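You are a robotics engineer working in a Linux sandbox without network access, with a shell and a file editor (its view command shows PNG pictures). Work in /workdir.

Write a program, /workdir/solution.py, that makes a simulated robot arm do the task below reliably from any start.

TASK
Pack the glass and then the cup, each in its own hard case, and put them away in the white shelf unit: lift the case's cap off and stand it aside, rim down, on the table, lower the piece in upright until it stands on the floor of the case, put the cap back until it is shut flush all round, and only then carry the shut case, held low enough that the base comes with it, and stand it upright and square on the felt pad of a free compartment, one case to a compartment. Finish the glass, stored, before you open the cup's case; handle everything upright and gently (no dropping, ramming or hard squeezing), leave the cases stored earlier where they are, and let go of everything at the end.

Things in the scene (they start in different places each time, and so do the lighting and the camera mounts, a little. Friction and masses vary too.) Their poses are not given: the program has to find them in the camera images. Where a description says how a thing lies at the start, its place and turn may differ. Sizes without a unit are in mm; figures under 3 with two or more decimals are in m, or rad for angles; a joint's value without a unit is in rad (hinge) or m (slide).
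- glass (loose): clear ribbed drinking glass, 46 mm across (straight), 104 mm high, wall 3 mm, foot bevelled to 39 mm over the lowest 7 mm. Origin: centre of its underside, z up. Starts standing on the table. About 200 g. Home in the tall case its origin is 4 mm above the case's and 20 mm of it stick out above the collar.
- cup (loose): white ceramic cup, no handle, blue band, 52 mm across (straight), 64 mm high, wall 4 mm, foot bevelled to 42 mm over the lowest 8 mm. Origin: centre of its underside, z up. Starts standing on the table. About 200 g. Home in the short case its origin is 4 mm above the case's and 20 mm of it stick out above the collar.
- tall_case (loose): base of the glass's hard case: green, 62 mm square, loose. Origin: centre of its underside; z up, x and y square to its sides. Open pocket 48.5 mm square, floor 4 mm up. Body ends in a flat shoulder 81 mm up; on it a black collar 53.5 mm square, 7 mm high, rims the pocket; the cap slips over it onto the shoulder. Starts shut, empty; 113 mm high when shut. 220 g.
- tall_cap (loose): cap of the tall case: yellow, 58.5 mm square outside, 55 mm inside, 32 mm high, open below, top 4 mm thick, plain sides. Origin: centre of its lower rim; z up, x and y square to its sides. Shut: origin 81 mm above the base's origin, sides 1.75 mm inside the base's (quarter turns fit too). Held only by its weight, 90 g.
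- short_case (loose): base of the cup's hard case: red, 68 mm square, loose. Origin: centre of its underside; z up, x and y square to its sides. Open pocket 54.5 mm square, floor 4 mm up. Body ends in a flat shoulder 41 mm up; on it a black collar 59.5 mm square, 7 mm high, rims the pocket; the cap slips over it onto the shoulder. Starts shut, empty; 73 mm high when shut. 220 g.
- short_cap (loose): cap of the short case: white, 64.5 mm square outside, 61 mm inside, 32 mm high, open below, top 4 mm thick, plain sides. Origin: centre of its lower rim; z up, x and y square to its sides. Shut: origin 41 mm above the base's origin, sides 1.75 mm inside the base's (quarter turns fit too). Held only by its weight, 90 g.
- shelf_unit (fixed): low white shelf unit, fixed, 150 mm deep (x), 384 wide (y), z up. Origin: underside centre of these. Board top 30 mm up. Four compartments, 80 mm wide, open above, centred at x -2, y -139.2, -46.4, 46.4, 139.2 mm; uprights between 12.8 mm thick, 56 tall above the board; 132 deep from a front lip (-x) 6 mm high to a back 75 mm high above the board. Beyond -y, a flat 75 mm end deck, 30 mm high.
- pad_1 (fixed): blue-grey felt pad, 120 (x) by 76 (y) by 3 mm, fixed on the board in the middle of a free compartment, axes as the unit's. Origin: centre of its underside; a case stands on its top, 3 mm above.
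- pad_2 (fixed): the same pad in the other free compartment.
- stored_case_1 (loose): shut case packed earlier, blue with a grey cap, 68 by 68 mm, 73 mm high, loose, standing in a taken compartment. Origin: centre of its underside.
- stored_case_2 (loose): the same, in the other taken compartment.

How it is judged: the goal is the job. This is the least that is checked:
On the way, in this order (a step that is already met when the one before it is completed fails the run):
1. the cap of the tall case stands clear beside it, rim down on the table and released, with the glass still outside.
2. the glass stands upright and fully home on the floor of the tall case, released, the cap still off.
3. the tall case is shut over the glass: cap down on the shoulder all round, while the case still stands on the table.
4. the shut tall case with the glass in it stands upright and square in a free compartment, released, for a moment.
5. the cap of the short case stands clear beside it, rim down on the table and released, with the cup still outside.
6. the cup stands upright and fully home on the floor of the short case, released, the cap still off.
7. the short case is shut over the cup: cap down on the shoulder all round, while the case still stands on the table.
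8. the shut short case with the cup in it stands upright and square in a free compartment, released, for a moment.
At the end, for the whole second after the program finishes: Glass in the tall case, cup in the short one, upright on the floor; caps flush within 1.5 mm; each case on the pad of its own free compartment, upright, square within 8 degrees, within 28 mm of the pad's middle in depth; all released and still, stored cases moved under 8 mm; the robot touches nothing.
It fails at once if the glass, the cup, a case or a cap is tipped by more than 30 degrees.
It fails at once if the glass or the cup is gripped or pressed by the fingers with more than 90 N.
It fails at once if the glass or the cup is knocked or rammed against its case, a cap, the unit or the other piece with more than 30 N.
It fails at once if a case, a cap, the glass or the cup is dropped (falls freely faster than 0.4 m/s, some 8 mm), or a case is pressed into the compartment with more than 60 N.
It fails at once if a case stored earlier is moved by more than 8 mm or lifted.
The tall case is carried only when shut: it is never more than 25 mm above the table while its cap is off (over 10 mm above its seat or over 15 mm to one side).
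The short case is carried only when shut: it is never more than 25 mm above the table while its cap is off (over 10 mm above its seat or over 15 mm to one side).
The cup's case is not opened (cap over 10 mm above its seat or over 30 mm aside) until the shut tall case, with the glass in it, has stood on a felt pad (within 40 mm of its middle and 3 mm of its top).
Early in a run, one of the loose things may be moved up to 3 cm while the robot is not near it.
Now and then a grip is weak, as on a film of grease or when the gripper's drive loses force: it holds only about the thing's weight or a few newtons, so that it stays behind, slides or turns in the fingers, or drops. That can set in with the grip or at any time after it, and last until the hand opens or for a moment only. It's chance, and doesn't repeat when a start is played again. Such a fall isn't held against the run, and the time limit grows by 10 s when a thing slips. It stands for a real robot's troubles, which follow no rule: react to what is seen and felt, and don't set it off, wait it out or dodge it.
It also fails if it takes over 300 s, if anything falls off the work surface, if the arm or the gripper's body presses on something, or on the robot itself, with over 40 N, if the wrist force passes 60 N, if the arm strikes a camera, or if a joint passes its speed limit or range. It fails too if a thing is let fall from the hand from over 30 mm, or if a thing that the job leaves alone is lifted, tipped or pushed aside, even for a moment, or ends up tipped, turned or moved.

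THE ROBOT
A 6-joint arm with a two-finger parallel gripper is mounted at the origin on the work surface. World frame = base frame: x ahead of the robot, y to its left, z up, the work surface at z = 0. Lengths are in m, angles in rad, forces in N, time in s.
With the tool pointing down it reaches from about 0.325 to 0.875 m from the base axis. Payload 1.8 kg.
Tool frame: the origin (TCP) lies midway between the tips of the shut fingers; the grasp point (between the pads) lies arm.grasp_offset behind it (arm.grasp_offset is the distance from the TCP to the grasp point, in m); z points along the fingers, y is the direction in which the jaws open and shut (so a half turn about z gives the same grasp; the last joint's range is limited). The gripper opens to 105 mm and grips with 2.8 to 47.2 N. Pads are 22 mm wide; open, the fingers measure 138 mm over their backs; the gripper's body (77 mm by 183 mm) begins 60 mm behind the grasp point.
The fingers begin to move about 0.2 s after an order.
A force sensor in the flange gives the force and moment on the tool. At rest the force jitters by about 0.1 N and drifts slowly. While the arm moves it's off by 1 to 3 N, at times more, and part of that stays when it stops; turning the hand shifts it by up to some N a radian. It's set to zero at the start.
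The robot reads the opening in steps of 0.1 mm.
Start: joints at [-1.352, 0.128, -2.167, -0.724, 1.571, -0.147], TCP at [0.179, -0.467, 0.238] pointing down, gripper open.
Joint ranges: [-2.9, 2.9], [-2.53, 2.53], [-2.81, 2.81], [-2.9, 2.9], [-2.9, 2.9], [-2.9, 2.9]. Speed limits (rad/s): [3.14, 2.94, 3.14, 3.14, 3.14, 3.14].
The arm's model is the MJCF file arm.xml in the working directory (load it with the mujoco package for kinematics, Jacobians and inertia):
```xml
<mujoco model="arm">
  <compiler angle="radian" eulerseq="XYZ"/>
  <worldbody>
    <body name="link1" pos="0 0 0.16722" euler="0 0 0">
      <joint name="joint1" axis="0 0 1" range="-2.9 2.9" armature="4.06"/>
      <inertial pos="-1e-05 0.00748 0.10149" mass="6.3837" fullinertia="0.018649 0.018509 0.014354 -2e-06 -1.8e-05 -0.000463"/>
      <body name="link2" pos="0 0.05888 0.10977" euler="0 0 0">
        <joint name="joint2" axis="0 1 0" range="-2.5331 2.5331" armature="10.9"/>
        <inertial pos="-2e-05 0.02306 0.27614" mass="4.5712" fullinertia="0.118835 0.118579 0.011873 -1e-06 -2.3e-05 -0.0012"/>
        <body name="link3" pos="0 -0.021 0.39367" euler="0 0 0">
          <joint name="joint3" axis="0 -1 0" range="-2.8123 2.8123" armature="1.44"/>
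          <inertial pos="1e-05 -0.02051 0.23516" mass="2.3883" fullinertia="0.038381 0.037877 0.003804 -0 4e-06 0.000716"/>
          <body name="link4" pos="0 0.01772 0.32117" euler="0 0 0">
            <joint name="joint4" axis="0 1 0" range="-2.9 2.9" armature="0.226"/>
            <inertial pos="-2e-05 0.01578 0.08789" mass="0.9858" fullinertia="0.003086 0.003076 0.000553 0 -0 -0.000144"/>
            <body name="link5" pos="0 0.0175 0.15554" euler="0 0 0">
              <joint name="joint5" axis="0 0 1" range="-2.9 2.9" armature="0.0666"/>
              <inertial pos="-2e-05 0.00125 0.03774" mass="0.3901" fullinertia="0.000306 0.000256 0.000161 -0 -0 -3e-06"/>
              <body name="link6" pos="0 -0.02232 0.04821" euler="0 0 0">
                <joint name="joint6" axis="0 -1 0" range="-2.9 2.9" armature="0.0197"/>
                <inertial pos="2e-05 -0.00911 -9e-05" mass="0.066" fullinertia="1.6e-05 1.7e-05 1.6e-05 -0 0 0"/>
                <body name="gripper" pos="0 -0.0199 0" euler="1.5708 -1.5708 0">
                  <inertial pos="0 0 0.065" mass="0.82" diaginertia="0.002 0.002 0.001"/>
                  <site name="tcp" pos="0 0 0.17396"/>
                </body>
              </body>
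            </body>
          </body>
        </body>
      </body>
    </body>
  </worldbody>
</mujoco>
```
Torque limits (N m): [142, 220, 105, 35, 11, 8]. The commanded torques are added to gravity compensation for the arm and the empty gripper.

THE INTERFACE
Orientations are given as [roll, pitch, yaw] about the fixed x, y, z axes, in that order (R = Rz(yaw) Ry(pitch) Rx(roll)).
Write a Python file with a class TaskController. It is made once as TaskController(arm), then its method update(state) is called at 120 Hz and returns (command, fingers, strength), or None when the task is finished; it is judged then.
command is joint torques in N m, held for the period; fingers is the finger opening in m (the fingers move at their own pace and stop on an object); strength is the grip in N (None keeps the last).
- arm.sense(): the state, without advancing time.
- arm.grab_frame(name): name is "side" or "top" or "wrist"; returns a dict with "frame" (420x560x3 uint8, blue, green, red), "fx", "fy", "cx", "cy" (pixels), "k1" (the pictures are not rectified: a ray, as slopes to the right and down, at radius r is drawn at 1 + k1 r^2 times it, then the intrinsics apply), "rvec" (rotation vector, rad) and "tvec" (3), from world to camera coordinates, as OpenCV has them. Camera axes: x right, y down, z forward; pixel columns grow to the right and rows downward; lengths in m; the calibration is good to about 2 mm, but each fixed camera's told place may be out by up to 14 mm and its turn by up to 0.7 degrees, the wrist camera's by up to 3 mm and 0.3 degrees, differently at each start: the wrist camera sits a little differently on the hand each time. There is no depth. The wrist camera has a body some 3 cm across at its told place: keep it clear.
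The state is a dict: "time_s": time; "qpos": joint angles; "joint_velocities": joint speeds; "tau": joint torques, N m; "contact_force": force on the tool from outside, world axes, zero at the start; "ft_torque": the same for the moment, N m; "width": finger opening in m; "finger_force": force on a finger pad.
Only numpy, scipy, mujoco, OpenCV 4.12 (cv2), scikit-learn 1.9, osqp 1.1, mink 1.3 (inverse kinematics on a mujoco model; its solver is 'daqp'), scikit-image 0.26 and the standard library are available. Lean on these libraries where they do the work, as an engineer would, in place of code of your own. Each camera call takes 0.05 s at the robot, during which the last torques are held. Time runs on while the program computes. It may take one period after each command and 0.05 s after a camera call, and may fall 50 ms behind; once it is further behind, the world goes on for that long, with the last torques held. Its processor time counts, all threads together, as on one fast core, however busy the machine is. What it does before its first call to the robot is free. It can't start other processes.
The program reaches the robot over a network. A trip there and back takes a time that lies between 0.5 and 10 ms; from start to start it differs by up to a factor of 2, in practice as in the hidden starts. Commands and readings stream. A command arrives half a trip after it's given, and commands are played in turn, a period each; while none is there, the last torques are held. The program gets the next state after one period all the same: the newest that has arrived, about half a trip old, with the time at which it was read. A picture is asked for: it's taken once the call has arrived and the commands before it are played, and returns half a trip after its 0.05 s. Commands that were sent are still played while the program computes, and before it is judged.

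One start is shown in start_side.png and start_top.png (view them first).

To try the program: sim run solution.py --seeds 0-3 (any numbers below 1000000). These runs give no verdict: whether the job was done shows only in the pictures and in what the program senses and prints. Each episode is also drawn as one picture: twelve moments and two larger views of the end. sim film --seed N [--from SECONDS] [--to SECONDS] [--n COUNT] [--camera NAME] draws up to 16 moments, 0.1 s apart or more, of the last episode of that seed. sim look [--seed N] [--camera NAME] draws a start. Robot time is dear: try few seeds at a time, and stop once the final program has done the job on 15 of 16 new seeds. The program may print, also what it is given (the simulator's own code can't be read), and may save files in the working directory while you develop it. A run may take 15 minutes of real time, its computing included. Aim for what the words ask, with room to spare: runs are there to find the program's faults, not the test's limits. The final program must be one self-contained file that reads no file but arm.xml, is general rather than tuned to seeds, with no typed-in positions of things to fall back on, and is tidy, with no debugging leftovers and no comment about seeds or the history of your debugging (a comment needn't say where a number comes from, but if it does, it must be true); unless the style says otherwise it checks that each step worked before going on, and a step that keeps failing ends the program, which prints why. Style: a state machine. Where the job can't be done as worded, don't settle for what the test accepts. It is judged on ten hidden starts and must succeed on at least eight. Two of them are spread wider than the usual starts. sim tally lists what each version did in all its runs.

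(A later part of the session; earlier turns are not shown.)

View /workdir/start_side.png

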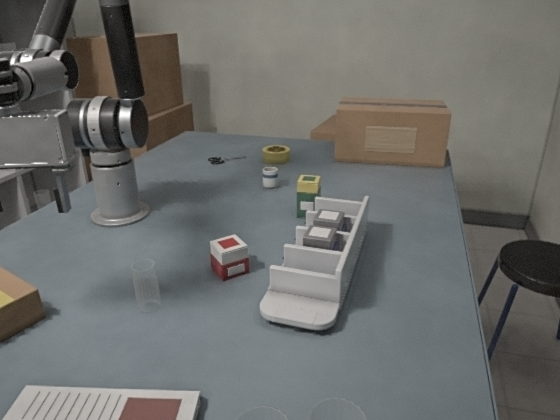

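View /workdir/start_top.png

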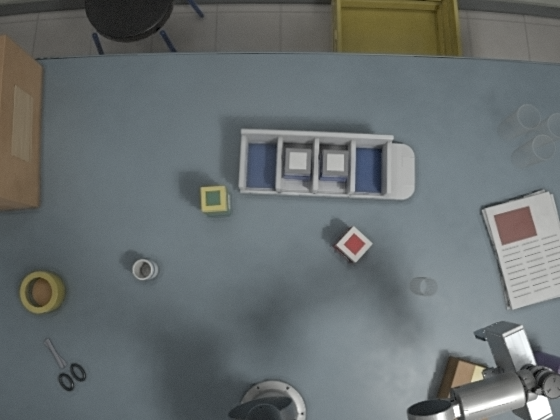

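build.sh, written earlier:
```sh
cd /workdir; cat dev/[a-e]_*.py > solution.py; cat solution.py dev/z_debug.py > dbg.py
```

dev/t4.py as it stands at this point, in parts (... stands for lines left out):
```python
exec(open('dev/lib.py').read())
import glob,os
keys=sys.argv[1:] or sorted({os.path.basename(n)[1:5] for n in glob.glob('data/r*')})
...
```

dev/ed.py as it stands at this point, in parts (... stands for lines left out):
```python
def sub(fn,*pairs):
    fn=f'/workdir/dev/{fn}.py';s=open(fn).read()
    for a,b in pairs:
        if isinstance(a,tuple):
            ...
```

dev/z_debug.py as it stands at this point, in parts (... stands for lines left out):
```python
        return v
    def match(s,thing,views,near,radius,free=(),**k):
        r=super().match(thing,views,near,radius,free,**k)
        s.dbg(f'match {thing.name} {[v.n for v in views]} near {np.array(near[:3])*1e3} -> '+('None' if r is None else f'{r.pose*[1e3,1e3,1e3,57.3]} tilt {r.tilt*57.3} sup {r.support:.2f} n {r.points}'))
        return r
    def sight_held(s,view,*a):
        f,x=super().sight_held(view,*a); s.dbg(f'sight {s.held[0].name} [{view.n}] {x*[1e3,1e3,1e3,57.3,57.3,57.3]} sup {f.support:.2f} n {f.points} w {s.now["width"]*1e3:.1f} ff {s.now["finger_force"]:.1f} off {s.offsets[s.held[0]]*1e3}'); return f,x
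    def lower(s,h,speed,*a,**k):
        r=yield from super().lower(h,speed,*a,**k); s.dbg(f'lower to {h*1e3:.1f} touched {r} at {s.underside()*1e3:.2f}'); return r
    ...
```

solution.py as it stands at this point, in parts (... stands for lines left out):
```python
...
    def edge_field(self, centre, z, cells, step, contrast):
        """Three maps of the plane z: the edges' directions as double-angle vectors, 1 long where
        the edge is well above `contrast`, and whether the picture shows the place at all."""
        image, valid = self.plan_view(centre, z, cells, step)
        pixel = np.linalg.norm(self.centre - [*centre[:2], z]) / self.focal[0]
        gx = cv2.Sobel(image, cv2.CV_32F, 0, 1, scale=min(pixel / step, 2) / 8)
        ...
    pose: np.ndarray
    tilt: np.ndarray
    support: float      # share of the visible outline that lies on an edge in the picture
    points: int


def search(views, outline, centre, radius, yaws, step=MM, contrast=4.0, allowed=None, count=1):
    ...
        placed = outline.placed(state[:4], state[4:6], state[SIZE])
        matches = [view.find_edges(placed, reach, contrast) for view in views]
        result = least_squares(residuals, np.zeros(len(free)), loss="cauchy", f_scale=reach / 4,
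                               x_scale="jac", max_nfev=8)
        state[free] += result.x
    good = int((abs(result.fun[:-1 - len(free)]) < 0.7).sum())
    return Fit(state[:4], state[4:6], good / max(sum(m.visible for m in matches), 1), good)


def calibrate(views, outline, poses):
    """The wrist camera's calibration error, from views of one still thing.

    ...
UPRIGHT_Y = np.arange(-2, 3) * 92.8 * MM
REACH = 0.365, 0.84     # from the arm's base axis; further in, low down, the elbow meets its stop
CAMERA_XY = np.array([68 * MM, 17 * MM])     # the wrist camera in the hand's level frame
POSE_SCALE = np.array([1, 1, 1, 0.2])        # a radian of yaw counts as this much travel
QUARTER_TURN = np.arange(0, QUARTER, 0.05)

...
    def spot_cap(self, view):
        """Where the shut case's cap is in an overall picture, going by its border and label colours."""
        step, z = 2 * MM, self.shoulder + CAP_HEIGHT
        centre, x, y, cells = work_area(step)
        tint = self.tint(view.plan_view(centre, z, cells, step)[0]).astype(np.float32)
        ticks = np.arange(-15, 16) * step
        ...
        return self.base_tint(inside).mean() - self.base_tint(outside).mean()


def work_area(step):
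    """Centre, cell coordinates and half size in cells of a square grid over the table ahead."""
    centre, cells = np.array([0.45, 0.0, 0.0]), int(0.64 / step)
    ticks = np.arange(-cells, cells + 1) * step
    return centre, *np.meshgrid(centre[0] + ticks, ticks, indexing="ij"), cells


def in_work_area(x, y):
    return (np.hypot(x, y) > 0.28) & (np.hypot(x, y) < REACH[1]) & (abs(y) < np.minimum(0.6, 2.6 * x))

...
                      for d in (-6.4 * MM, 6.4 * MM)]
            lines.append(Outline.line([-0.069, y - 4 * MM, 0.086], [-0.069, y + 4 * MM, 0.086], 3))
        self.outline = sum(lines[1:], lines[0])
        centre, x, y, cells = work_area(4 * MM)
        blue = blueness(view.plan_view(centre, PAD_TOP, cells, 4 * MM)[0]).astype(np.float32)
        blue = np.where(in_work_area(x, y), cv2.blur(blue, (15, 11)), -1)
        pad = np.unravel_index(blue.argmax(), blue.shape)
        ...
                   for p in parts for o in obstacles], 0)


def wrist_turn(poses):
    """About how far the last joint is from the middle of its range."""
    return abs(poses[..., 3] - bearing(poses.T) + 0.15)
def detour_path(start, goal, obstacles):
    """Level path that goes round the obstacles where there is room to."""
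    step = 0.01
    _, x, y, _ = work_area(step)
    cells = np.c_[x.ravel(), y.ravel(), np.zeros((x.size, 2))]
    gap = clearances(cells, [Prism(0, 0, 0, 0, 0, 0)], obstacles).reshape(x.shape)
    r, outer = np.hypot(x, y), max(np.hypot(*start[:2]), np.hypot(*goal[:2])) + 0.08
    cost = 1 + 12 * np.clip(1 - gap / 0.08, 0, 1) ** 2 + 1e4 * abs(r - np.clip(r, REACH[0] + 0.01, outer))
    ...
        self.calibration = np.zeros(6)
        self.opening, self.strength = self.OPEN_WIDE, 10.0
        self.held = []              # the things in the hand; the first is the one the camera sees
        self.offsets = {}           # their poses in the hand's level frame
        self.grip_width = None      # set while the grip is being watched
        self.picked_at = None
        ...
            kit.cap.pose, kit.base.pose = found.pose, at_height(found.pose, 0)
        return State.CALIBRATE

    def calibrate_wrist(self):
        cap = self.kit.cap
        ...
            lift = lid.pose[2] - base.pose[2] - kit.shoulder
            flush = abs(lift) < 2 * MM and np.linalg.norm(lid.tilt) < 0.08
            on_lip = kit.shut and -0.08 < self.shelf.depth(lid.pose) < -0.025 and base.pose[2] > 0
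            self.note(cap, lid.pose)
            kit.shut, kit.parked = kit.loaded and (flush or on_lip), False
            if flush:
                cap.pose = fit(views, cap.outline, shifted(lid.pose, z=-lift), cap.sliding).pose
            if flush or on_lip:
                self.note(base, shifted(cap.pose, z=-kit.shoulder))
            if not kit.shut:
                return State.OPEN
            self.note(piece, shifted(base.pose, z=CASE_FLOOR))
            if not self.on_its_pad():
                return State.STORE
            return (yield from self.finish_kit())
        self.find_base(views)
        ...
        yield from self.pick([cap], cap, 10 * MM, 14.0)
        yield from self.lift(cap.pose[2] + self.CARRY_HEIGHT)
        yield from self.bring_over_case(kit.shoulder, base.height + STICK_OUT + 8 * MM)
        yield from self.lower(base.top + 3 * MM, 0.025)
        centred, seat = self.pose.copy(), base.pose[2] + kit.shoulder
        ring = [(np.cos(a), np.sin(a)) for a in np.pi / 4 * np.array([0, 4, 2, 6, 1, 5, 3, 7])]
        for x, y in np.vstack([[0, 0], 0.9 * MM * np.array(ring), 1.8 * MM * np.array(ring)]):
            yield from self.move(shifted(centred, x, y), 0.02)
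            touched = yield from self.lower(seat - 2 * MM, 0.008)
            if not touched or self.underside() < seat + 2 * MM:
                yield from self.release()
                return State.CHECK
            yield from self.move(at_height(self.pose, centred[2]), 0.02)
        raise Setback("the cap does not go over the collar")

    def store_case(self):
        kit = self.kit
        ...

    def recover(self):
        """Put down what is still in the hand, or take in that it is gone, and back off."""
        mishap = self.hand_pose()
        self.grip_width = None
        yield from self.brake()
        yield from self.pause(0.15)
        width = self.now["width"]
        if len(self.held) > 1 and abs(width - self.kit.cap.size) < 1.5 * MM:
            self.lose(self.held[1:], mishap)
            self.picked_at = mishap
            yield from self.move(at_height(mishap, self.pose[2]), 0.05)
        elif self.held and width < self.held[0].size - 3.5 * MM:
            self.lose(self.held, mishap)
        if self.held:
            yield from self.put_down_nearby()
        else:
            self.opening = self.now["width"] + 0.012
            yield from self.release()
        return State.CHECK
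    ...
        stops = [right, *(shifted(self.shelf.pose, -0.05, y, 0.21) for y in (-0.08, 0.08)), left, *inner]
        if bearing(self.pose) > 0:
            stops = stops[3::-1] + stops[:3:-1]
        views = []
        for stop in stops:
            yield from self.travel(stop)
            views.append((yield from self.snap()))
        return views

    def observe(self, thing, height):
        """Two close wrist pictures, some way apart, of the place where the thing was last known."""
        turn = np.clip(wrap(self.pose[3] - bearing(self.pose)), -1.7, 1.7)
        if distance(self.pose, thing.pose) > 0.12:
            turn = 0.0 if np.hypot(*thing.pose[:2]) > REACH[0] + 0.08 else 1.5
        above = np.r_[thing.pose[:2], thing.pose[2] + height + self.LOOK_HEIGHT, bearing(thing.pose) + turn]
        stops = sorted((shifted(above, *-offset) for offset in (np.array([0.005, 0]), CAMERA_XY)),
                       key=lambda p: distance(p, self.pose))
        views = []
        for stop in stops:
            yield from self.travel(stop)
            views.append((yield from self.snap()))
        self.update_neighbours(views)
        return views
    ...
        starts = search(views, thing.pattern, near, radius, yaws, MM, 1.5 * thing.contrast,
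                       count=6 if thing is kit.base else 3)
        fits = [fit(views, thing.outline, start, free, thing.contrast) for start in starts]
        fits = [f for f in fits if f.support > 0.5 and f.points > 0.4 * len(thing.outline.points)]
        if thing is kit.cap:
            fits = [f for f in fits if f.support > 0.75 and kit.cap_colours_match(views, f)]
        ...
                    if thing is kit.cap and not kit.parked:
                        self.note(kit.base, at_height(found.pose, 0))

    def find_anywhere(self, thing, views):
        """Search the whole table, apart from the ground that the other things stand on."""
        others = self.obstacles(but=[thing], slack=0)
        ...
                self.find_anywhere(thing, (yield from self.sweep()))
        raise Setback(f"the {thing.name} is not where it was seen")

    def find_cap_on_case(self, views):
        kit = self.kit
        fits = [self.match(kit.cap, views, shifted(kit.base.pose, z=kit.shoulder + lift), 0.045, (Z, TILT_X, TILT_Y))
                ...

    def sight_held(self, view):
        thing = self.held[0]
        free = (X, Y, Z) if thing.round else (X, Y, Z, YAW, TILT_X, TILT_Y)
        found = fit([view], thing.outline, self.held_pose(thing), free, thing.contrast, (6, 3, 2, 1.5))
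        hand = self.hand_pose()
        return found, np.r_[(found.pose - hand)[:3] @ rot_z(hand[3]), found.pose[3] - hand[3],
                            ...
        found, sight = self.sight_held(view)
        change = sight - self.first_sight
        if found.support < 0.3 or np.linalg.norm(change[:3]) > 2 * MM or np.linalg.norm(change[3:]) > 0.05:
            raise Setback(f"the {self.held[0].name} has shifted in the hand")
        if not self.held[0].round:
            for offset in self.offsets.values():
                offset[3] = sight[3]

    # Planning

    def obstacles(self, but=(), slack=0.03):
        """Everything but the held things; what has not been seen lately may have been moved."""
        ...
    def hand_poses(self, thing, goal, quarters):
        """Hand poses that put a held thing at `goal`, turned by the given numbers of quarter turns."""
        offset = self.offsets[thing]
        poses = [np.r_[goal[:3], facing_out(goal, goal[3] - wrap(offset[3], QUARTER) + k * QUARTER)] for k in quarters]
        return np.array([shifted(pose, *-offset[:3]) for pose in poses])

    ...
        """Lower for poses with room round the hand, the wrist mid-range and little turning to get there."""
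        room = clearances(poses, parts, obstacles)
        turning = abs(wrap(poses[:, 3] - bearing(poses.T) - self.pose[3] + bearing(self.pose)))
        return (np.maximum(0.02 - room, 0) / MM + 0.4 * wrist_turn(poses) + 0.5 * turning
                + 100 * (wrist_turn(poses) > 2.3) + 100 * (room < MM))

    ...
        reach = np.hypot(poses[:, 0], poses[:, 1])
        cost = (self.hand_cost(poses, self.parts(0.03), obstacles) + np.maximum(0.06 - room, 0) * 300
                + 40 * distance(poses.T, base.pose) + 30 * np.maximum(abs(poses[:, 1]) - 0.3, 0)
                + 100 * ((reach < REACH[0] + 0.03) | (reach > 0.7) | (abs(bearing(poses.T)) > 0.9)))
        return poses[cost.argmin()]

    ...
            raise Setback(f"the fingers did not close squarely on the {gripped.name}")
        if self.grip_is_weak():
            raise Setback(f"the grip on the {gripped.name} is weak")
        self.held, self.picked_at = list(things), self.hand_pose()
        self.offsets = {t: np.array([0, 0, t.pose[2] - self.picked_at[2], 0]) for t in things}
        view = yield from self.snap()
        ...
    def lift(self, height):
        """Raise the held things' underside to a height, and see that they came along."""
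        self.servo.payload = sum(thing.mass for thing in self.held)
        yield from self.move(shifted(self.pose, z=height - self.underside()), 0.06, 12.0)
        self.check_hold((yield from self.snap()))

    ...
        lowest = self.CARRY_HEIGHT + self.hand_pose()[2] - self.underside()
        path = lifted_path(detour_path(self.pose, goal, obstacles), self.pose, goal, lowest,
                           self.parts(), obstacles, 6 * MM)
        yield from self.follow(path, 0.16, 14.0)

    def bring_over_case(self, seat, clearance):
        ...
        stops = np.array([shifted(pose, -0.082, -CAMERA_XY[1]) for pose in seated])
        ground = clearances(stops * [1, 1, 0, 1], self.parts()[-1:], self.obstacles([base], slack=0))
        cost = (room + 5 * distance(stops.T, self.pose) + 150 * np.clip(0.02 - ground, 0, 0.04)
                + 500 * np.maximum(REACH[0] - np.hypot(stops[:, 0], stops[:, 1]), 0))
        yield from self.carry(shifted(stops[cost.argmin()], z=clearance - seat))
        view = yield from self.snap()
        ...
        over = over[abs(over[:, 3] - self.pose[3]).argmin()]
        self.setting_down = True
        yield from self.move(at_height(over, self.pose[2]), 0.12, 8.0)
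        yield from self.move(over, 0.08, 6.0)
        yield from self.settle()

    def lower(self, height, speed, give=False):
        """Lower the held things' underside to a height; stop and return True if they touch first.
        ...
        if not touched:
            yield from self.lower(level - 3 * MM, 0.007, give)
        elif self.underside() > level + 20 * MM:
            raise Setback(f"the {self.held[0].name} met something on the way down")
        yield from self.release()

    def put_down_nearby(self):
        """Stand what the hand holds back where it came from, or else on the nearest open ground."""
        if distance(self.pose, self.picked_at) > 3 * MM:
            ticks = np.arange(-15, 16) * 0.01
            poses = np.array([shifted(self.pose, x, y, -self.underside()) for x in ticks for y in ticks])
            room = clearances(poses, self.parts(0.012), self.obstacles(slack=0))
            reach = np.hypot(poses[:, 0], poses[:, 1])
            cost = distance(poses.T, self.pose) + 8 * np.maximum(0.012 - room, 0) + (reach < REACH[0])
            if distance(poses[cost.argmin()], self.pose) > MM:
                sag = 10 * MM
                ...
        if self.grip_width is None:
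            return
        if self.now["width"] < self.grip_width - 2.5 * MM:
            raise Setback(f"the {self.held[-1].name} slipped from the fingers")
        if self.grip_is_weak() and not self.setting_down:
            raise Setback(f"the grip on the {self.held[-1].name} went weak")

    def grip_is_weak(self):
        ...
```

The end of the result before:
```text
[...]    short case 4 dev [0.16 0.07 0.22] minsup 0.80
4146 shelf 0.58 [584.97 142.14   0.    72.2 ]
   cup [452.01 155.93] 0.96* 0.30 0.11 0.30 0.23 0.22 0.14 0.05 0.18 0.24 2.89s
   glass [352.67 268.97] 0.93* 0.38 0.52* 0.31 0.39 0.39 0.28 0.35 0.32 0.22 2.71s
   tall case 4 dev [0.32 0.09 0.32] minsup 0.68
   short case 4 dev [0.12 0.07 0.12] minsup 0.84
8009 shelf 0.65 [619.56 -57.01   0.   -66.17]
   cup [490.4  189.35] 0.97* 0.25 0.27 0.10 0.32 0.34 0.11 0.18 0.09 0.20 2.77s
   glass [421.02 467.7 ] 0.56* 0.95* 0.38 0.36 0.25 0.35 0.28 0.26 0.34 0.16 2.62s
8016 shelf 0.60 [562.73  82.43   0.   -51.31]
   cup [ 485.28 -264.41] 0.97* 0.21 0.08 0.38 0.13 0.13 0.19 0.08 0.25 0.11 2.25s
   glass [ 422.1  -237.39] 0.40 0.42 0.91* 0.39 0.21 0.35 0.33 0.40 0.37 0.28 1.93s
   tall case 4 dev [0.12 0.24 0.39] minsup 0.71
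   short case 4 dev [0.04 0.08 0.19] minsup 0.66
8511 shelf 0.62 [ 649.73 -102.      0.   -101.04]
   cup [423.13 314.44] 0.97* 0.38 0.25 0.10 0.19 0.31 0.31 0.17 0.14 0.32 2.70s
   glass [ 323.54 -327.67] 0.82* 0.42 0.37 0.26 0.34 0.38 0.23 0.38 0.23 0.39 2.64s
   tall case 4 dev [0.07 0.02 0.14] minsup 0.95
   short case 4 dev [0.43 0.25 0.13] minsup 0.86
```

```bash
cd /workdir; python - <<'E'
exec(open('dev/lib.py').read())
L,F,M=load('0972');T,th=things();T.now={'time_s':0}
V=[view(f) for f in F[6:12]];T.shelf=Shelf(view(F[0]));T.shelf.refine(V)
for k in T.kits: k.cap.pose=F[12]['poses'][k.cap.name];k.base.pose=at_height(k.cap.pose,0)
om=TaskController.match;ims=[]
def mm(s,thing,views,near,radius,*a):
    r=om(s,thing,views,near,radius,*a)
    if r:
        print(r)
        for v in views:
            if v.shows(v.project(thing.outline.placed(r.pose).points)).mean()>.3: ims.append(crop(v,thing.outline,r.pose,size=250))
    return r
T.match=mm.__get__(T);T.find_anywhere(th['cup'],V);sheet(ims,6)
E
```

View /workdir/m.png

```text
Fit(pose=array([0.51, 0.02, 0.  , 0.  ]), tilt=array([0., 0.]), support=np.float64(0.9308176100628931), points=444)
Fit(pose=array([0.28, 0.26, 0.  , 0.  ]), tilt=array([0., 0.]), support=np.float64(0.7604166666666666), points=73)
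```

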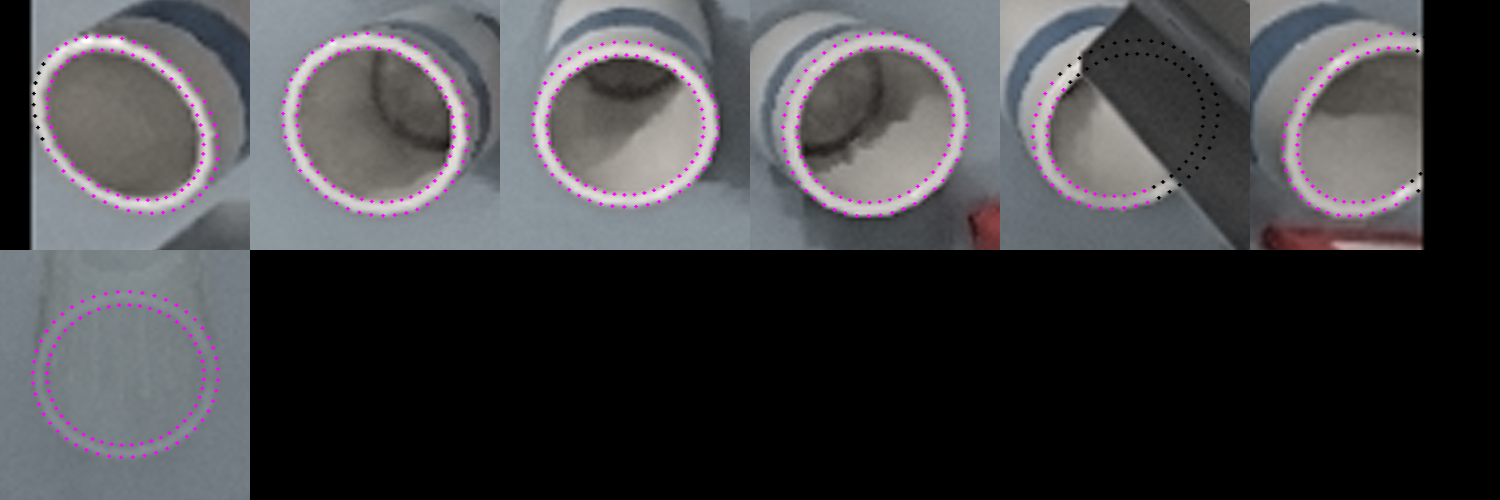

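```bash
cd /workdir; python - <<'E'
import sys;sys.path.insert(0,'/workdir/dev')
from ed import sub
sub('e_task',
(("    def find_anywhere","    def find_cap_on_case"),'''    def find_anywhere(self, thing, views, ruled_out=()):
        """Search the whole table, apart from the ground that the other things stand on."""
        taken = self.obstacles(but=[thing], slack=0) + [thing.prism(pose, 1.0) for pose in ruled_out]

        def vacant(x, y):
            return in_work_area(x, y) & (ground_gaps(x, y, taken) > thing.size / 2 - 4 * MM)

        yaws = [0.0] if thing.round else np.arange(0, QUARTER, 0.13)
        starts = search(views, thing.pattern, WORK_CENTRE, 0.6, yaws, 2 * MM, 1.5 * thing.contrast, vacant, 16)
        fits = [self.match(thing, views, start, 4 * MM) for start in starts]
        found = max(filter(None, fits), key=lambda f: min(f.support, 0.7), default=None)
        if found is None:
            raise Setback(f"the {thing.name} is nowhere to be seen standing on the table")
        self.note(thing, found.pose)

    def locate(self, thing):
        """Measure a cap's or a piece's pose from close by, searching further afield if need be."""
        ruled_out, overview = [], None
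        while len(ruled_out) < 3:
            if ruled_out:
                overview = overview or (yield from self.sweep())
                self.find_anywhere(thing, overview, ruled_out[1:])
            views = yield from self.observe(thing, thing.height)
            fits = [self.match(thing, views, at_height(thing.pose, 0), 0.06)]
            if thing.pose[2] > 0:
                fits += [self.match(thing, views, shifted(thing.pose, z=z), 0.03, (Z,)) for z in (0, 7 * MM)]
            found = max(filter(None, fits), key=lambda f: f.points, default=None)
            if found is not None:
                return self.note(thing, found.pose)
            ruled_out.append(thing.pose)
        raise Setback(f"the {thing.name} is not where it was seen")

'''),
(("        turn = np.clip(wrap(self.pose[3]","        views = []\n        for stop in stops:\n            yield from self.travel(stop)\n            views.append((yield from self.snap()))\n        self.update"),'''        turns = np.arange(-1.8, 1.81, 0.1)
        above = [np.r_[thing.pose[:2], thing.pose[2] + height + self.LOOK_HEIGHT, bearing(thing.pose) + turn]
                 for turn in turns]
        too_close = np.array([np.hypot(*shifted(pose, *-CAMERA_XY)[:2]) < REACH[0] for pose in above])
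        above = above[np.argmin(abs(turns - self.pose[3] + bearing(self.pose)) + 0.2 * abs(turns) + 10 * too_close)]
        stops = sorted((above, shifted(above, *-CAMERA_XY)), key=lambda stop: distance(stop, self.pose))
'''),
("                + 500 * np.maximum(REACH[0] - np.hypot(stops[:, 0], stops[:, 1]), 0))","                + 100 * (np.hypot(stops[:, 0], stops[:, 1]) < REACH[0]))"),
("        yield from self.move(over, 0.08, 6.0)\n        yield from self.settle()\n","        yield from self.move(over, 0.08, 6.0)\n        self.check_hold((yield from self.snap()))\n"),
("        yield from self.lower(base.top + 3 * MM, 0.025)\n","""        if (yield from self.lower(base.top + 3 * MM, 0.025)):
            raise Setback(f"the {cap.name} caught on the {piece.name}")
"""),
("self.underside() < seat + 2 * MM:","self.underside() < seat + COLLAR_HEIGHT / 2:"),
("            yield from self.move(at_height(self.pose, centred[2]), 0.02)\n","            yield from self.move(at_height(self.pose, centred[2]), 0.02)\n            self.check_hold((yield from self.snap()))\n"),
('self.opening = self.now["width"] + 0.012','self.opening = min(self.now["width"] + 0.012, self.OPEN_WIDE)'),
("(reach < REACH[0] + 0.03)","(reach < REACH[0] + 0.02)"),
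)
sub('d_scene',
(("def work_area","def in_work_area"),'''def work_area(step):
    """Cell coordinates, and the half size in cells, of a square grid over the table ahead."""
    cells = int(0.64 / step)
    ticks = np.arange(-cells, cells + 1) * step
    return *np.meshgrid(WORK_CENTRE[0] + ticks, WORK_CENTRE[1] + ticks, indexing="ij"), cells


'''),
("POSE_SCALE =","WORK_CENTRE = np.array([0.45, 0.0, 0.0])     # middle of the ground that is searched\nPOSE_SCALE ="),
("        centre, x, y, cells = work_area(step)","        x, y, cells = work_area(step)"),("plan_view(centre, z, cells, step)","plan_view(WORK_CENTRE, z, cells, step)"),
("        centre, x, y, cells = work_area(4 * MM)","        x, y, cells = work_area(4 * MM)"),("plan_view(centre, PAD_TOP","plan_view(WORK_CENTRE, PAD_TOP"),
(("    _, x, y, _ = work_area(step)","    r, outer"),"    x, y, _ = work_area(step)\n    gap = ground_gaps(x, y, obstacles)\n"),
("def wrist_turn",'''def ground_gaps(x, y, obstacles):
    """For each cell of a grid on the table, the gap to the nearest obstacle."""
    cells = np.c_[x.ravel(), y.ravel(), np.zeros((x.size, 2))]
    return clearances(cells, [Prism(0, 0, 0, 0, 0, 0)], obstacles).reshape(x.shape)


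def wrist_turn'''),
)
E
cat > dev/inject.py <<'E'

_Dbg=TaskController
class TaskController(_Dbg):
    def __init__(s,arm):
        super().__init__(arm); s.plan=list(PLAN); s.fire=None; s.until=-1
    def arm_it(s,where):
        st=[m for t,m in s.M if not m.startswith(' ')][-1]
        if s.plan and st.startswith(s.plan[0][0]) and s.plan[0][1]==where:
            _,_,dt,s.dur=s.plan.pop(0); s.fire=s.time+dt
    def carry(s,g):
        s.arm_it('carry'); yield from super().carry(g)
    def lower(s,*a,**k):
        s.arm_it('lower'); return (yield from super().lower(*a,**k))
    def check_hold(s,v):
        super().check_hold(v); s.nch=getattr(s,'nch',0)+1
        if s.nch==2: s.arm_it('stage')
    def pick(s,*a):
        s.nch=0; yield from super().pick(*a)
    def update(s,st):
        r=super().update(st)
        if r is None: return r
        if s.fire and s.time>s.fire and s.held:
            s.fire=None; s.until=s.time+s.dur; s.w=st['width']+.001; s.say(f'INJECT underside {s.underside()*1e3:.0f}')
        if s.time<s.until and s.held: return r[0],s.w,r[2]
        return r
    def grip_is_weak(s): return super().grip_is_weak() and s.time>s.until+.6
E
sh dev/build.sh; rm data/r*
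(cat dbg.py; echo "PLAN=[('OPEN (tall','carry',.9,.3),('LOAD (tall','carry',1.2,.3),('SHUT (tall','carry',.4,.3),('STORE (tall','carry',1.0,.09),('LOAD (short','carry',1.,.3),('STORE (short','carry',1.,.3)]"; cat dev/inject.py) > inj1.py
time sim run inj1.py --seeds 7,8
```

```text
seed 7: ran (278.42 s, 16.31 s of it while the program computed)
  peaks (forces smoothed over 0.04 s; joint_speed as a share of its limit): {'wrist_N': 15.28, 'joint_speed': 0.64}
  printed:
    log 8009
      31.3 s  INJECT underside 94
      31.9 s  setback: the tall cap slipped from the fingers
      31.9 s  RECOVER (tall case)
      57.7 s  INJECT underside 28
      58.2 s  setback: the glass slipped from the fingers
      58.2 s  RECOVER (tall case)
      88.1 s  INJECT underside 28
      88.6 s  setback: the tall cap slipped from the fingers
      88.6 s  RECOVER (tall case)
     111.9 s  INJECT underside 28
     112.2 s  setback: the glass slipped from the fingers
     112.2 s  RECOVER (tall case)
     119.4 s  setback: the hand met something
     119.4 s  RECOVER (tall case)
     185.4 s  INJECT underside 28
     186.0 s  setback: the cup slipped from the fingers
     186.0 s  RECOVER (short case)
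     227.8 s  INJECT underside 28
     230.9 s  setback: the short cap has shifted in the hand
     230.9 s  RECOVER (short case)
     277.1 s  done: both cases are packed and stored
    cal [ 1.5   0.6   0.38 -4.46  2.31 -3.57] fric [11.9  17.03  8.77  2.85  1.    0.74]
seed 8: ran (280.84 s, 24.7 s of it while the program computed)
  peaks (forces smoothed over 0.04 s; joint_speed as a share of its limit): {'wrist_N': 6.28, 'joint_speed': 0.6}
  printed:
    log 4146
      29.7 s  INJECT underside 88
      30.2 s  setback: the tall cap slipped from the fingers
      30.2 s  RECOVER (tall case)
      38.5 s  setback: the grip on the tall cap is weak
      38.5 s  RECOVER (tall case)
      65.6 s  INJECT underside 28
      66.1 s  setback: the glass slipped from the fingers
      66.1 s  RECOVER (tall case)
      96.6 s  INJECT underside 28
      97.2 s  setback: the tall cap slipped from the fingers
      97.2 s  RECOVER (tall case)
     121.8 s  INJECT underside 36
     122.2 s  setback: the glass slipped from the fingers
     122.2 s  RECOVER (tall case)
     192.3 s  INJECT underside 28
     192.8 s  setback: the cup slipped from the fingers
     192.8 s  RECOVER (short case)
     210.6 s  setback: the cup is nowhere to be seen standing on the table
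     210.6 s  RECOVER (short case)
     231.5 s  setback: the cup is nowhere to be seen standing on the table
     231.5 s  RECOVER (short case)
     251.9 s  setback: the cup is nowhere to be seen standing on the table
     251.9 s  RECOVER (short case)
     272.4 s  setback: the cup is nowhere to be seen standing on the table
     272.4 s  RECOVER (short case)
     278.9 s  giving up: LOAD keeps failing for the short case (the cup is nowhere to be seen standing on the table)
    cal [ 1.46 -0.39  0.03 -1.6   2.17  2.01] fric [11.95 15.89  8.55  2.83  1.    0.72]
seed 7 drawn, picture: /workdir/pics/film_20_7.png
seed 8 drawn, picture: /workdir/pics/film_20_8.png
2 run

real	6m11.969s
user	0m0.031s
sys	0m0.018s
```

```bash
cd /workdir; python - <<'E'
exec(open('dev/lib.py').read())
L,F,M=load('8009');msgs([m for m in M if 'None' not in m[1]],110,150);msgs([m for m in M if 'None' not in m[1]],226,250);trace(L,110,124)
L,F,M=load('4146');print();msgs([m for m in M if 'None' not in m[1]],120,150)
E
sim film --seed 8 --from 192.3 --to 193.9 --n 16 --camera wrist;sim film --seed 7 --from 111.8 --to 121 --n 16 --camera side
```

```text
 110.0     sight tall cap [56] [ 0.22  0.22 20.31 -0.34  0.35  0.1 ] sup 1.00 n 25 w 61.9 ff 28.0 off [ 0.14  0.   20.03  0.  ]
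 110.8     sight tall cap [57] [ 0.24  0.18 20.25 -0.34  0.25  0.05] sup 1.00 n 25 w 61.9 ff 28.0 off [ 0.14  0.   20.03  0.  ]
 111.9 INJECT underside 28
 112.2 setback: the glass slipped from the fingers
 112.2 RECOVER (tall case)
 113.3     lower to -3.0 touched True at 109.79
 114.6 CHECK (tall case)
 116.0     match tall cap [58, 59] near [ 443.93 -128.23   81.  ] -> [ 444.39 -129.19   80.84   68.87] tilt [ 0.76 -0.91] sup 1.00 n 112
 116.0     match tall cap [58, 59] near [ 443.93 -128.23   88.  ] -> [ 444.44 -129.21   80.85   68.85] tilt [ 0.74 -1.  ] sup 1.00 n 112
 116.0     match tall cap [58, 59] near [ 443.93 -128.23   97.  ] -> [ 444.59 -129.35   80.81   68.85] tilt [ 0.48 -1.29] sup 1.00 n 112
 116.0 STORE (tall case)
 119.1     sight tall cap [60] [ 0.19 -0.16 19.62 -0.4   0.51 -0.29] sup 1.00 n 26 w 61.9 ff 28.0 off [ 0.25  0.   20.    0.  ]
 119.4 setback: the hand met something
 119.4 RECOVER (tall case)
 120.5     lower to -3.0 touched True at 0.02
 121.9 CHECK (tall case)
 123.6     match tall cap [61, 62] near [ 443.96 -130.01   81.  ] -> [ 444.3  -129.1    80.77   68.91] tilt [ 0.85 -1.04] sup 1.00 n 112
 123.6     match tall cap [61, 62] near [ 443.96 -130.01   88.  ] -> [ 444.31 -129.13   80.78   68.91] tilt [ 0.8  -1.05] sup 1.00 n 112
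 123.6     match tall cap [61, 62] near [ 443.96 -130.01   97.  ] -> [ 444.28 -129.12   80.77   68.91] tilt [ 0.83 -1.01] sup 1.00 n 112
 123.6 STORE (tall case)
 126.8     sight tall cap [63] [ 0.68 -2.31 18.23  1.5  -3.11 -1.89] sup 0.93 n 25 w 61.9 ff 28.0 off [ 0.18  0.   19.98  0.  ]
 127.7     sight tall cap [64] [ 0.89 -2.51 18.19  1.63 -3.49 -2.2 ] sup 0.93 n 25 w 61.9 ff 28.0 off [ 0.18  0.   19.98  0.  ]
 128.8     sight tall cap [65] [ 0.32 -1.   19.37  0.4  -1.33 -0.59] sup 1.00 n 27 w 61.9 ff 28.0 off [ 0.18  0.   19.98 28.47]
 131.2     lower to 37.0 touched False at 36.83
 132.1     lower to 30.0 touched True at 33.02
 133.4 CHECK (tall case)
 135.0     match tall cap [66, 67] near [ 614.62 -103.23  114.  ] -> [ 614.86 -102.05  113.83   84.46] tilt [ 1.77 -0.85] sup 0.98 n 110
 135.0     match tall cap [66, 67] near [ 614.62 -103.23  121.  ] -> [ 614.55 -105.98  116.64   84.51] tilt [-5.35 -0.16] sup 0.99 n 111
 135.0 OPEN (tall case)
 137.8     sight tall cap [68] [ -3.81  -0.45 -13.28   0.21  -0.46   0.64] sup 1.00 n 56 w 58.4 ff 12.0 off [-1.7   0.   -9.95  0.  ]
 138.7     sight tall cap [69] [ -3.84  -0.43 -13.28   0.18  -0.44   0.67] sup 1.00 n 56 w 58.4 ff 12.0 off [-1.7   0.   -9.95  0.  ]
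 142.8     lower to 4.0 touched False at 3.93
 143.2     lower to -3.0 touched True at 2.60
 146.0     match tall cap [70, 71] near [441.94 -53.26   0.  ] -> [440.38 -53.06   0.    83.15] tilt [0. 0.] sup 1.00 n 112
 146.0 CHECK (tall case)
 148.2     match tall cap [72, 73] near [440.38 -53.06   0.  ] -> [440.53 -53.09   0.    83.16] tilt [0. 0.] sup 1.00 n 56
 148.2     match cup [72, 73] near [490.49 189.17   0.  ] -> [489.99 189.49   0.     0.  ] tilt [0. 0.] sup 0.78 n 75
 148.2     match tall case [72, 73] near [ 614.62 -103.23   33.  ] -> [ 615.18 -102.19   33.     84.72] tilt [0. 0.] sup 0.58 n 57
 148.2     match glass [72, 73] near [ 615.18 -102.19   37.  ] -> [ 615.22 -101.8    37.25    0.  ] tilt [0. 0.] sup 0.94 n 181
 148.2 SHUT (tall case)
 226.8     sight short cap [113] [-0.49 -0.61 18.96  0.25 -0.81 -0.14] sup 1.00 n 25 w 67.9 ff 28.0 off [ 0.01  0.   19.99  0.  ]
 227.8 INJECT underside 28
 230.9     sight short cap [114] [ 4.9   4.77 27.34 -0.28  8.61 -2.26] sup 0.39 n 9 w 67.7 ff 26.3 off [ 0.01  0.   19.99  4.44]
 230.9 setback: the short cap has shifted in the hand
 230.9 RECOVER (short case)
 232.2     lower to 22.9 touched True at 23.61
 233.4 CHECK (short case)
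 235.3     match short cap [115, 116] near [483.71  91.5   41.  ] -> [481.2   78.71  44.28  78.49] tilt [-5.75  0.53] sup 1.00 n 112
 235.3     match short cap [115, 116] near [483.71  91.5   48.  ] -> [481.17  78.72  44.25  78.48] tilt [-5.73  0.57] sup 1.00 n 112
 235.3     match short cap [115, 116] near [483.71  91.5   57.  ] -> [481.18  78.72  44.26  78.49] tilt [-5.74  0.57] sup 1.00 n 112
 235.3 OPEN (short case)
 238.8     sight short cap [117] [ -0.79  -2.43 -10.51  -0.07  -6.37   0.38] sup 1.00 n 56 w 66.2 ff 11.8 off [-0.29  0.   -9.96  0.  ]
 239.7     sight short cap [118] [ -0.8   -2.42 -10.52  -0.09  -6.32   0.39] sup 1.00 n 56 w 66.2 ff 11.8 off [-0.29  0.   -9.96  0.  ]
 242.3     lower to 4.0 touched False at 3.95
 242.7     lower to -3.0 touched True at 3.12
 246.0     match short cap [119, 120] near [405.32 -36.39   0.  ] -> [405.1  -36.88   0.    84.98] tilt [0. 0.] sup 1.00 n 112
 246.0 CHECK (short case)
 248.0     match short cap [121, 122] near [405.1  -36.88   0.  ] -> [405.15 -36.8    0.    85.  ] tilt [0. 0.] sup 1.00 n 46
 248.0     match short case [121, 122] near [483.71  91.5    0.  ] -> [480.91  76.42   0.    79.27] tilt [0. 0.] sup 0.65 n 64
 248.0     match cup [121, 122] near [480.91  76.42   4.  ] -> [482.8   76.46   3.5    0.  ] tilt [0. 0.] sup 0.91 n 174
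 248.0 SHUT (short case)

 120.8     sight tall cap [61] [ 0.02 -0.19 19.26 -0.07  0.1  -0.58] sup 1.00 n 26 w 61.9 ff 28.0 off [ 0.17  0.   20.1   0.  ]
 121.8 INJECT underside 36
 122.2 setback: the glass slipped from the fingers
 122.2 RECOVER (tall case)
 123.4 CHECK (tall case)
 125.5     match short cap [62, 63] near [ 414.15 -179.66   41.  ] -> [ 414.11 -179.57   41.     65.05] tilt [0. 0.] sup 0.99 n 81
 125.5     match tall cap [62, 63] near [ 322.67 -207.76   81.  ] -> [ 332.98 -201.59   86.1    45.86] tilt [-2.34  7.7 ] sup 1.00 n 112
 125.5     match tall cap [62, 63] near [ 322.67 -207.76   88.  ] -> [ 332.99 -201.6    86.1    45.86] tilt [-2.35  7.67] sup 1.00 n 112
 125.5     match tall cap [62, 63] near [ 322.67 -207.76   97.  ] -> [ 333.02 -201.61   86.1    45.86] tilt [-2.37  7.62] sup 1.00 n 112
 125.5 OPEN (tall case)
 128.3     sight tall cap [64] [ -1.53  -1.16 -12.21  -1.17  -2.72  -6.88] sup 0.93 n 52 w 59.2 ff 11.9 off [ -2.36   0.   -10.     0.  ]
 129.2     sight tall cap [65] [ -1.59  -1.31 -12.23  -1.04  -3.01  -6.78] sup 0.95 n 53 w 59.2 ff 11.9 off [ -2.36   0.   -10.     0.  ]
 132.4     lower to 4.0 touched True at 4.63
 135.4     match tall cap [66, 67] near [ 257.33 -314.77    0.  ] -> [ 257.26 -313.92    0.     39.79] tilt [0. 0.] sup 1.00 n 112
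 135.4 CHECK (tall case)
 137.1     match tall cap [68, 69] near [ 257.26 -313.92    0.  ] -> [ 257.28 -314.04    0.     39.69] tilt [0. 0.] sup 1.00 n 56
 137.1     match tall case [68, 69] near [ 322.67 -207.76    0.  ] -> [ 329.9  -201.88    0.     41.44] tilt [0. 0.] sup 0.77 n 75
 137.1     match glass [68, 69] near [ 329.9  -201.88    4.  ] -> [ 330.89 -201.71    3.32    0.  ] tilt [0. 0.] sup 0.85 n 164
 137.1 SHUT (tall case)
 139.7     match tall cap [70, 71] near [ 257.28 -314.04    0.  ] -> [ 257.27 -313.93    0.     39.83] tilt [0. 0.] sup 1.00 n 112
 139.7     match tall cap [70, 71] near [ 257.27 -313.93    0.  ] -> [ 257.26 -313.93    0.     39.83] tilt [0. 0.] sup 1.00 n 112
 142.4     sight tall cap [72] [ -1.18  -0.21 -11.8   -0.04   0.19   0.52] sup 1.00 n 56 w 58.4 ff 14.0 off [ 0.1   0.   -9.94  0.  ]
 143.3     sight tall cap [73] [ -1.18  -0.25 -11.8   -0.03   0.14   0.5 ] sup 1.00 n 56 w 58.4 ff 14.0 off [ 0.1   0.   -9.94  0.  ]
 148.0     sight tall cap [74] [ -0.82   0.09 -10.96  -0.25   0.43   0.65] sup 1.00 n 56 w 58.4 ff 14.0 off [ 0.1   0.   -9.94 -0.45]
 148.0     match tall case [74] near [ 329.9  -201.88    0.  ] -> [ 329.37 -202.33    0.     41.38] tilt [0. 0.] sup 0.82 n 46
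 149.2     sight tall cap [75] [ -0.93  -0.02 -11.15  -0.27   0.33   0.71] sup 1.00 n 56 w 58.4 ff 14.0 off [ 0.1   0.   -9.94 -4.32]
picture: /workdir/pics/part_0_8.png
picture: /workdir/pics/part_1_7.png
```

View /workdir/pics/part_0_8.png

View /workdir/p.png

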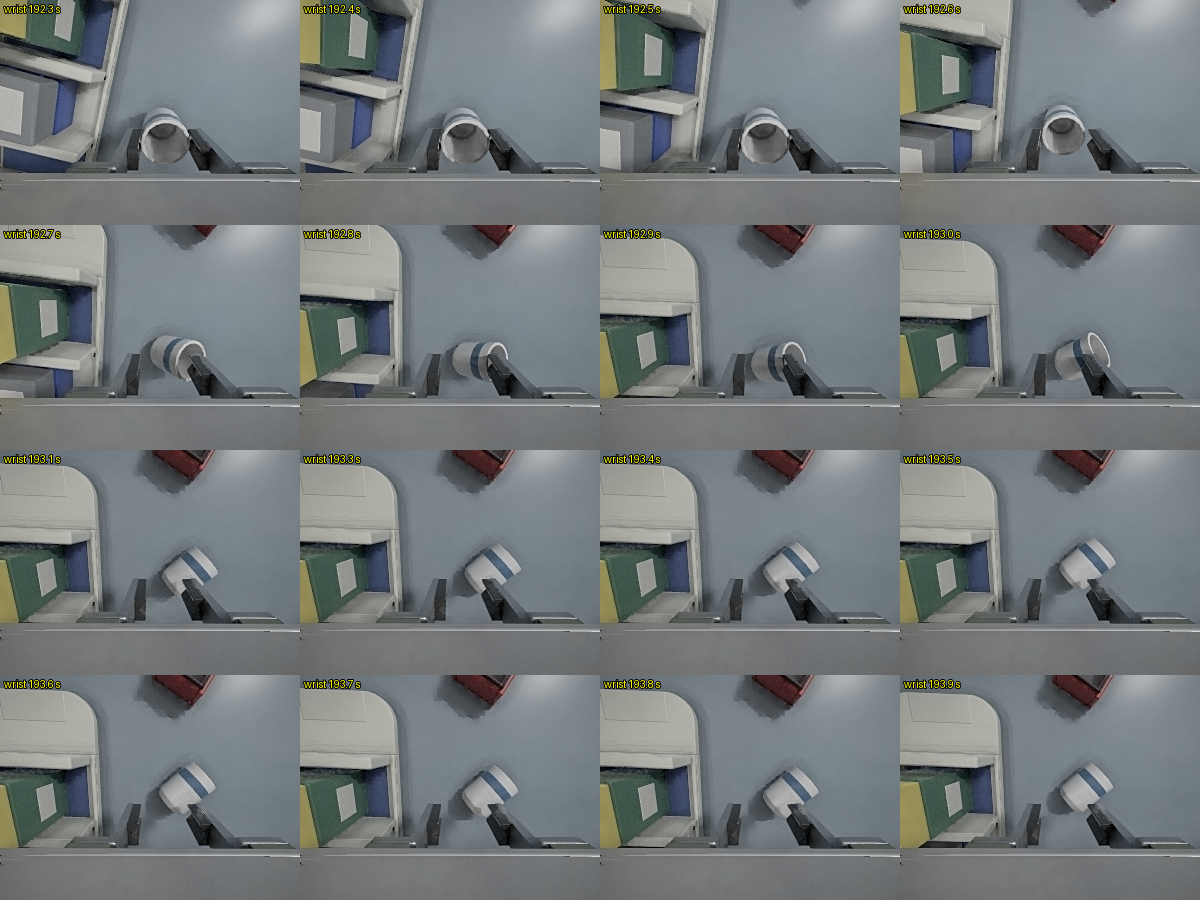

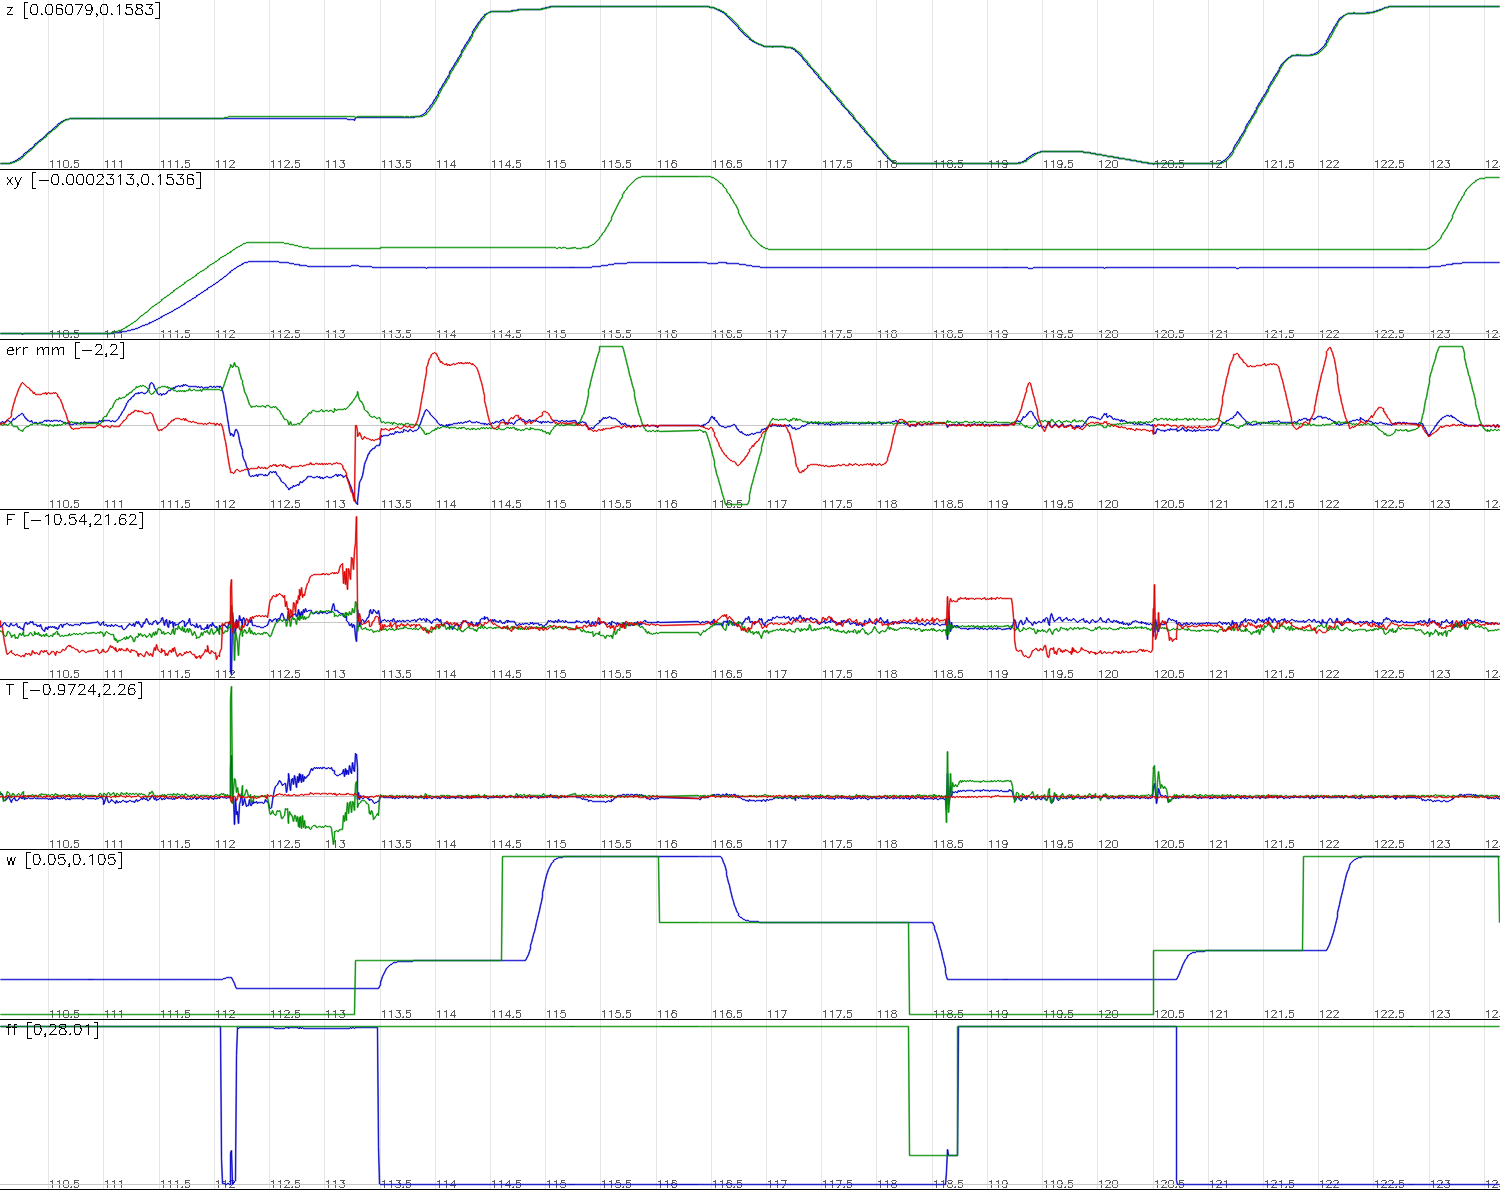

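```bash
cd /workdir; python - <<'E'
import sys;sys.path.insert(0,'/workdir/dev')
from ed import sub
sub('c_vision',
("    points: int\n","    points: float       # how many points do, each counting for less the further off it is\n"),
(("    good = int(","def calibrate"),'''    misses = abs(result.fun[:-1 - len(free)])
    support = (misses < 0.7).sum() / max(sum(m.visible for m in matches), 1)
    return Fit(state[:4], state[4:6], support, np.exp(-misses ** 2).sum())


'''),("max_nfev=8)","max_nfev=12)"))
sub('z_debug',("n {r.points}","n {r.points:.1f}"),("n {f.points}","n {f.points:.0f}"))
sub('e_task',
("f.points > 0.4 * len","f.points > 0.35 * len"),
("            if not kit.shut:\n                return State.OPEN\n","""            if not kit.shut:
                if base.pose[2] > 0:
                    raise Setback("the cap is not flush, and the case must not be opened on the shelf")
                return State.OPEN
"""),
("""            self.note(cap, lid.pose)
            kit.shut, kit.parked = kit.loaded and (flush or on_lip), False
""","""            self.note(cap, lid.pose)
            kit.shut, kit.parked = kit.loaded and (flush or on_lip), False
"""),
(("        free = (X, Y, Z) if thing.round","        found = fit([view], thing.outline, self.held_pose(thing), free"),"        whole_label = self.gripped is self.kit.cap\n        free = (X, Y, Z, YAW, TILT_X, TILT_Y) if whole_label else (X, Y, Z)\n"),
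(("        if not self.held[0].round:","\n    # Planning"),""),
('''f"the {self.held[0].name} has shifted''','''f"the {self.gripped.name} has shifted'''),
('''f"the {self.held[-1].name} slipped''','''f"the {self.gripped.name} slipped'''),
('''the {self.held[-1].name} went weak''','''the {self.gripped.name} went weak'''),
('''f"the {self.held[0].name} met something''','''f"the {self.gripped.name} met something'''),
("self.held, self.picked_at = list(things), self.hand_pose()","self.held, self.gripped, self.picked_at = list(things), gripped, self.hand_pose()"),
("        self.offsets = {} ","        self.gripped = None         # the one of them that the fingers touch\n        self.offsets = {} "),
("0.06, 12.0)","0.06)"),
("""            self.picked_at = mishap
            yield from self.move(at_height(mishap, self.pose[2]), 0.05)
""","""            self.gripped, self.picked_at = self.kit.cap, None
            self.offsets[self.kit.cap][2] = -10 * MM        # it slid down with the base before the fingers caught it
"""),
("        if distance(self.pose, self.picked_at) > 3 * MM:","        if self.picked_at is None or distance(self.pose, self.picked_at) > 3 * MM:"),
("np.maximum(0.012 - room, 0)","np.maximum(0.02 - room, 0)"),
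("        mishap = self.hand_pose()\n","        mishap = self.hand_pose() - 0.05 * self.servo.velocity\n"),
("yield from self.follow(path, 0.16, 14.0)","yield from self.follow(path, 0.11 if self.gripped.round else 0.14, 14.0)"),
("goal[3] - wrap(offset[3], QUARTER) + k","goal[3] + k"),
)
E
sh dev/build.sh; cat > dev/t5.py <<'E'
exec(open('dev/lib.py').read())
T,th=things()
for key in sys.argv[1:]:
  L,F,M=load(key);print(key)
  for t,m in [(t,m) for t,m in M if m.startswith('CHECK')]:
    i=[k for k,f in enumerate(F) if f['t']>t][:2]
    if len(i)<2: continue
    k=T.kits['short' in m];T.todo=deque([k]);k.base.pose=F[i[0]]['poses'][k.base.name]
    V=[view(F[j]) for j in i];f=T.find_cap_on_case(V)
    if f:
        g=fit(V,k.cap.outline,at_height(f.pose,k.base.pose[2]+k.shoulder),k.cap.sliding)
        print(f'{t:.0f} {m} lift {(f.pose[2]-k.base.pose[2]-k.shoulder)*1e3:.2f}',f.tilt*57.3,f'{f.points:.1f} level {g.points:.1f}')
E
python dev/t5.py 8009 4146
```

```text
8009
20 CHECK (tall case) lift -0.39 [1.41 0.49] 111.2 level 109.8
105 CHECK (tall case) lift -0.20 [ 0.44 -0.76] 111.7 level 111.2
115 CHECK (tall case) lift -0.18 [ 0.49 -1.27] 108.6 level 107.6
122 CHECK (tall case) lift -0.18 [ 0.74 -0.71] 108.8 level 107.5
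133 CHECK (tall case) lift -0.17 [ 1.78 -0.85] 109.0 level 105.8
161 CHECK (tall case) lift -0.22 [0.5  0.77] 108.6 level 108.2
163 CHECK (short case) lift -0.23 [0.07 0.64] 111.6 level 111.1
221 CHECK (short case) lift -0.19 [0.74 0.36] 108.4 level 106.8
233 CHECK (short case) lift 3.25 [-5.75  0.57] 111.0 level 45.9
261 CHECK (short case) lift -0.16 [0.84 0.51] 108.9 level 108.0
274 CHECK (short case) lift -0.12 [-0.96  0.39] 108.6 level 107.6
4146
19 CHECK (tall case) lift -0.06 [0.23 1.1 ] 111.4 level 110.9
115 CHECK (tall case) lift -0.05 [1.14 1.2 ] 111.3 level 109.8
123 CHECK (tall case) lift 5.09 [-2.35  7.69] 111.5 level 47.2
153 CHECK (tall case) lift 0.11 [-0.34  0.93] 109.4 level 108.7
169 CHECK (tall case) lift -0.33 [0.7  0.08] 110.6 level 109.9
170 CHECK (short case) lift -0.39 [ 0.99 -0.97] 110.4 level 108.0
```

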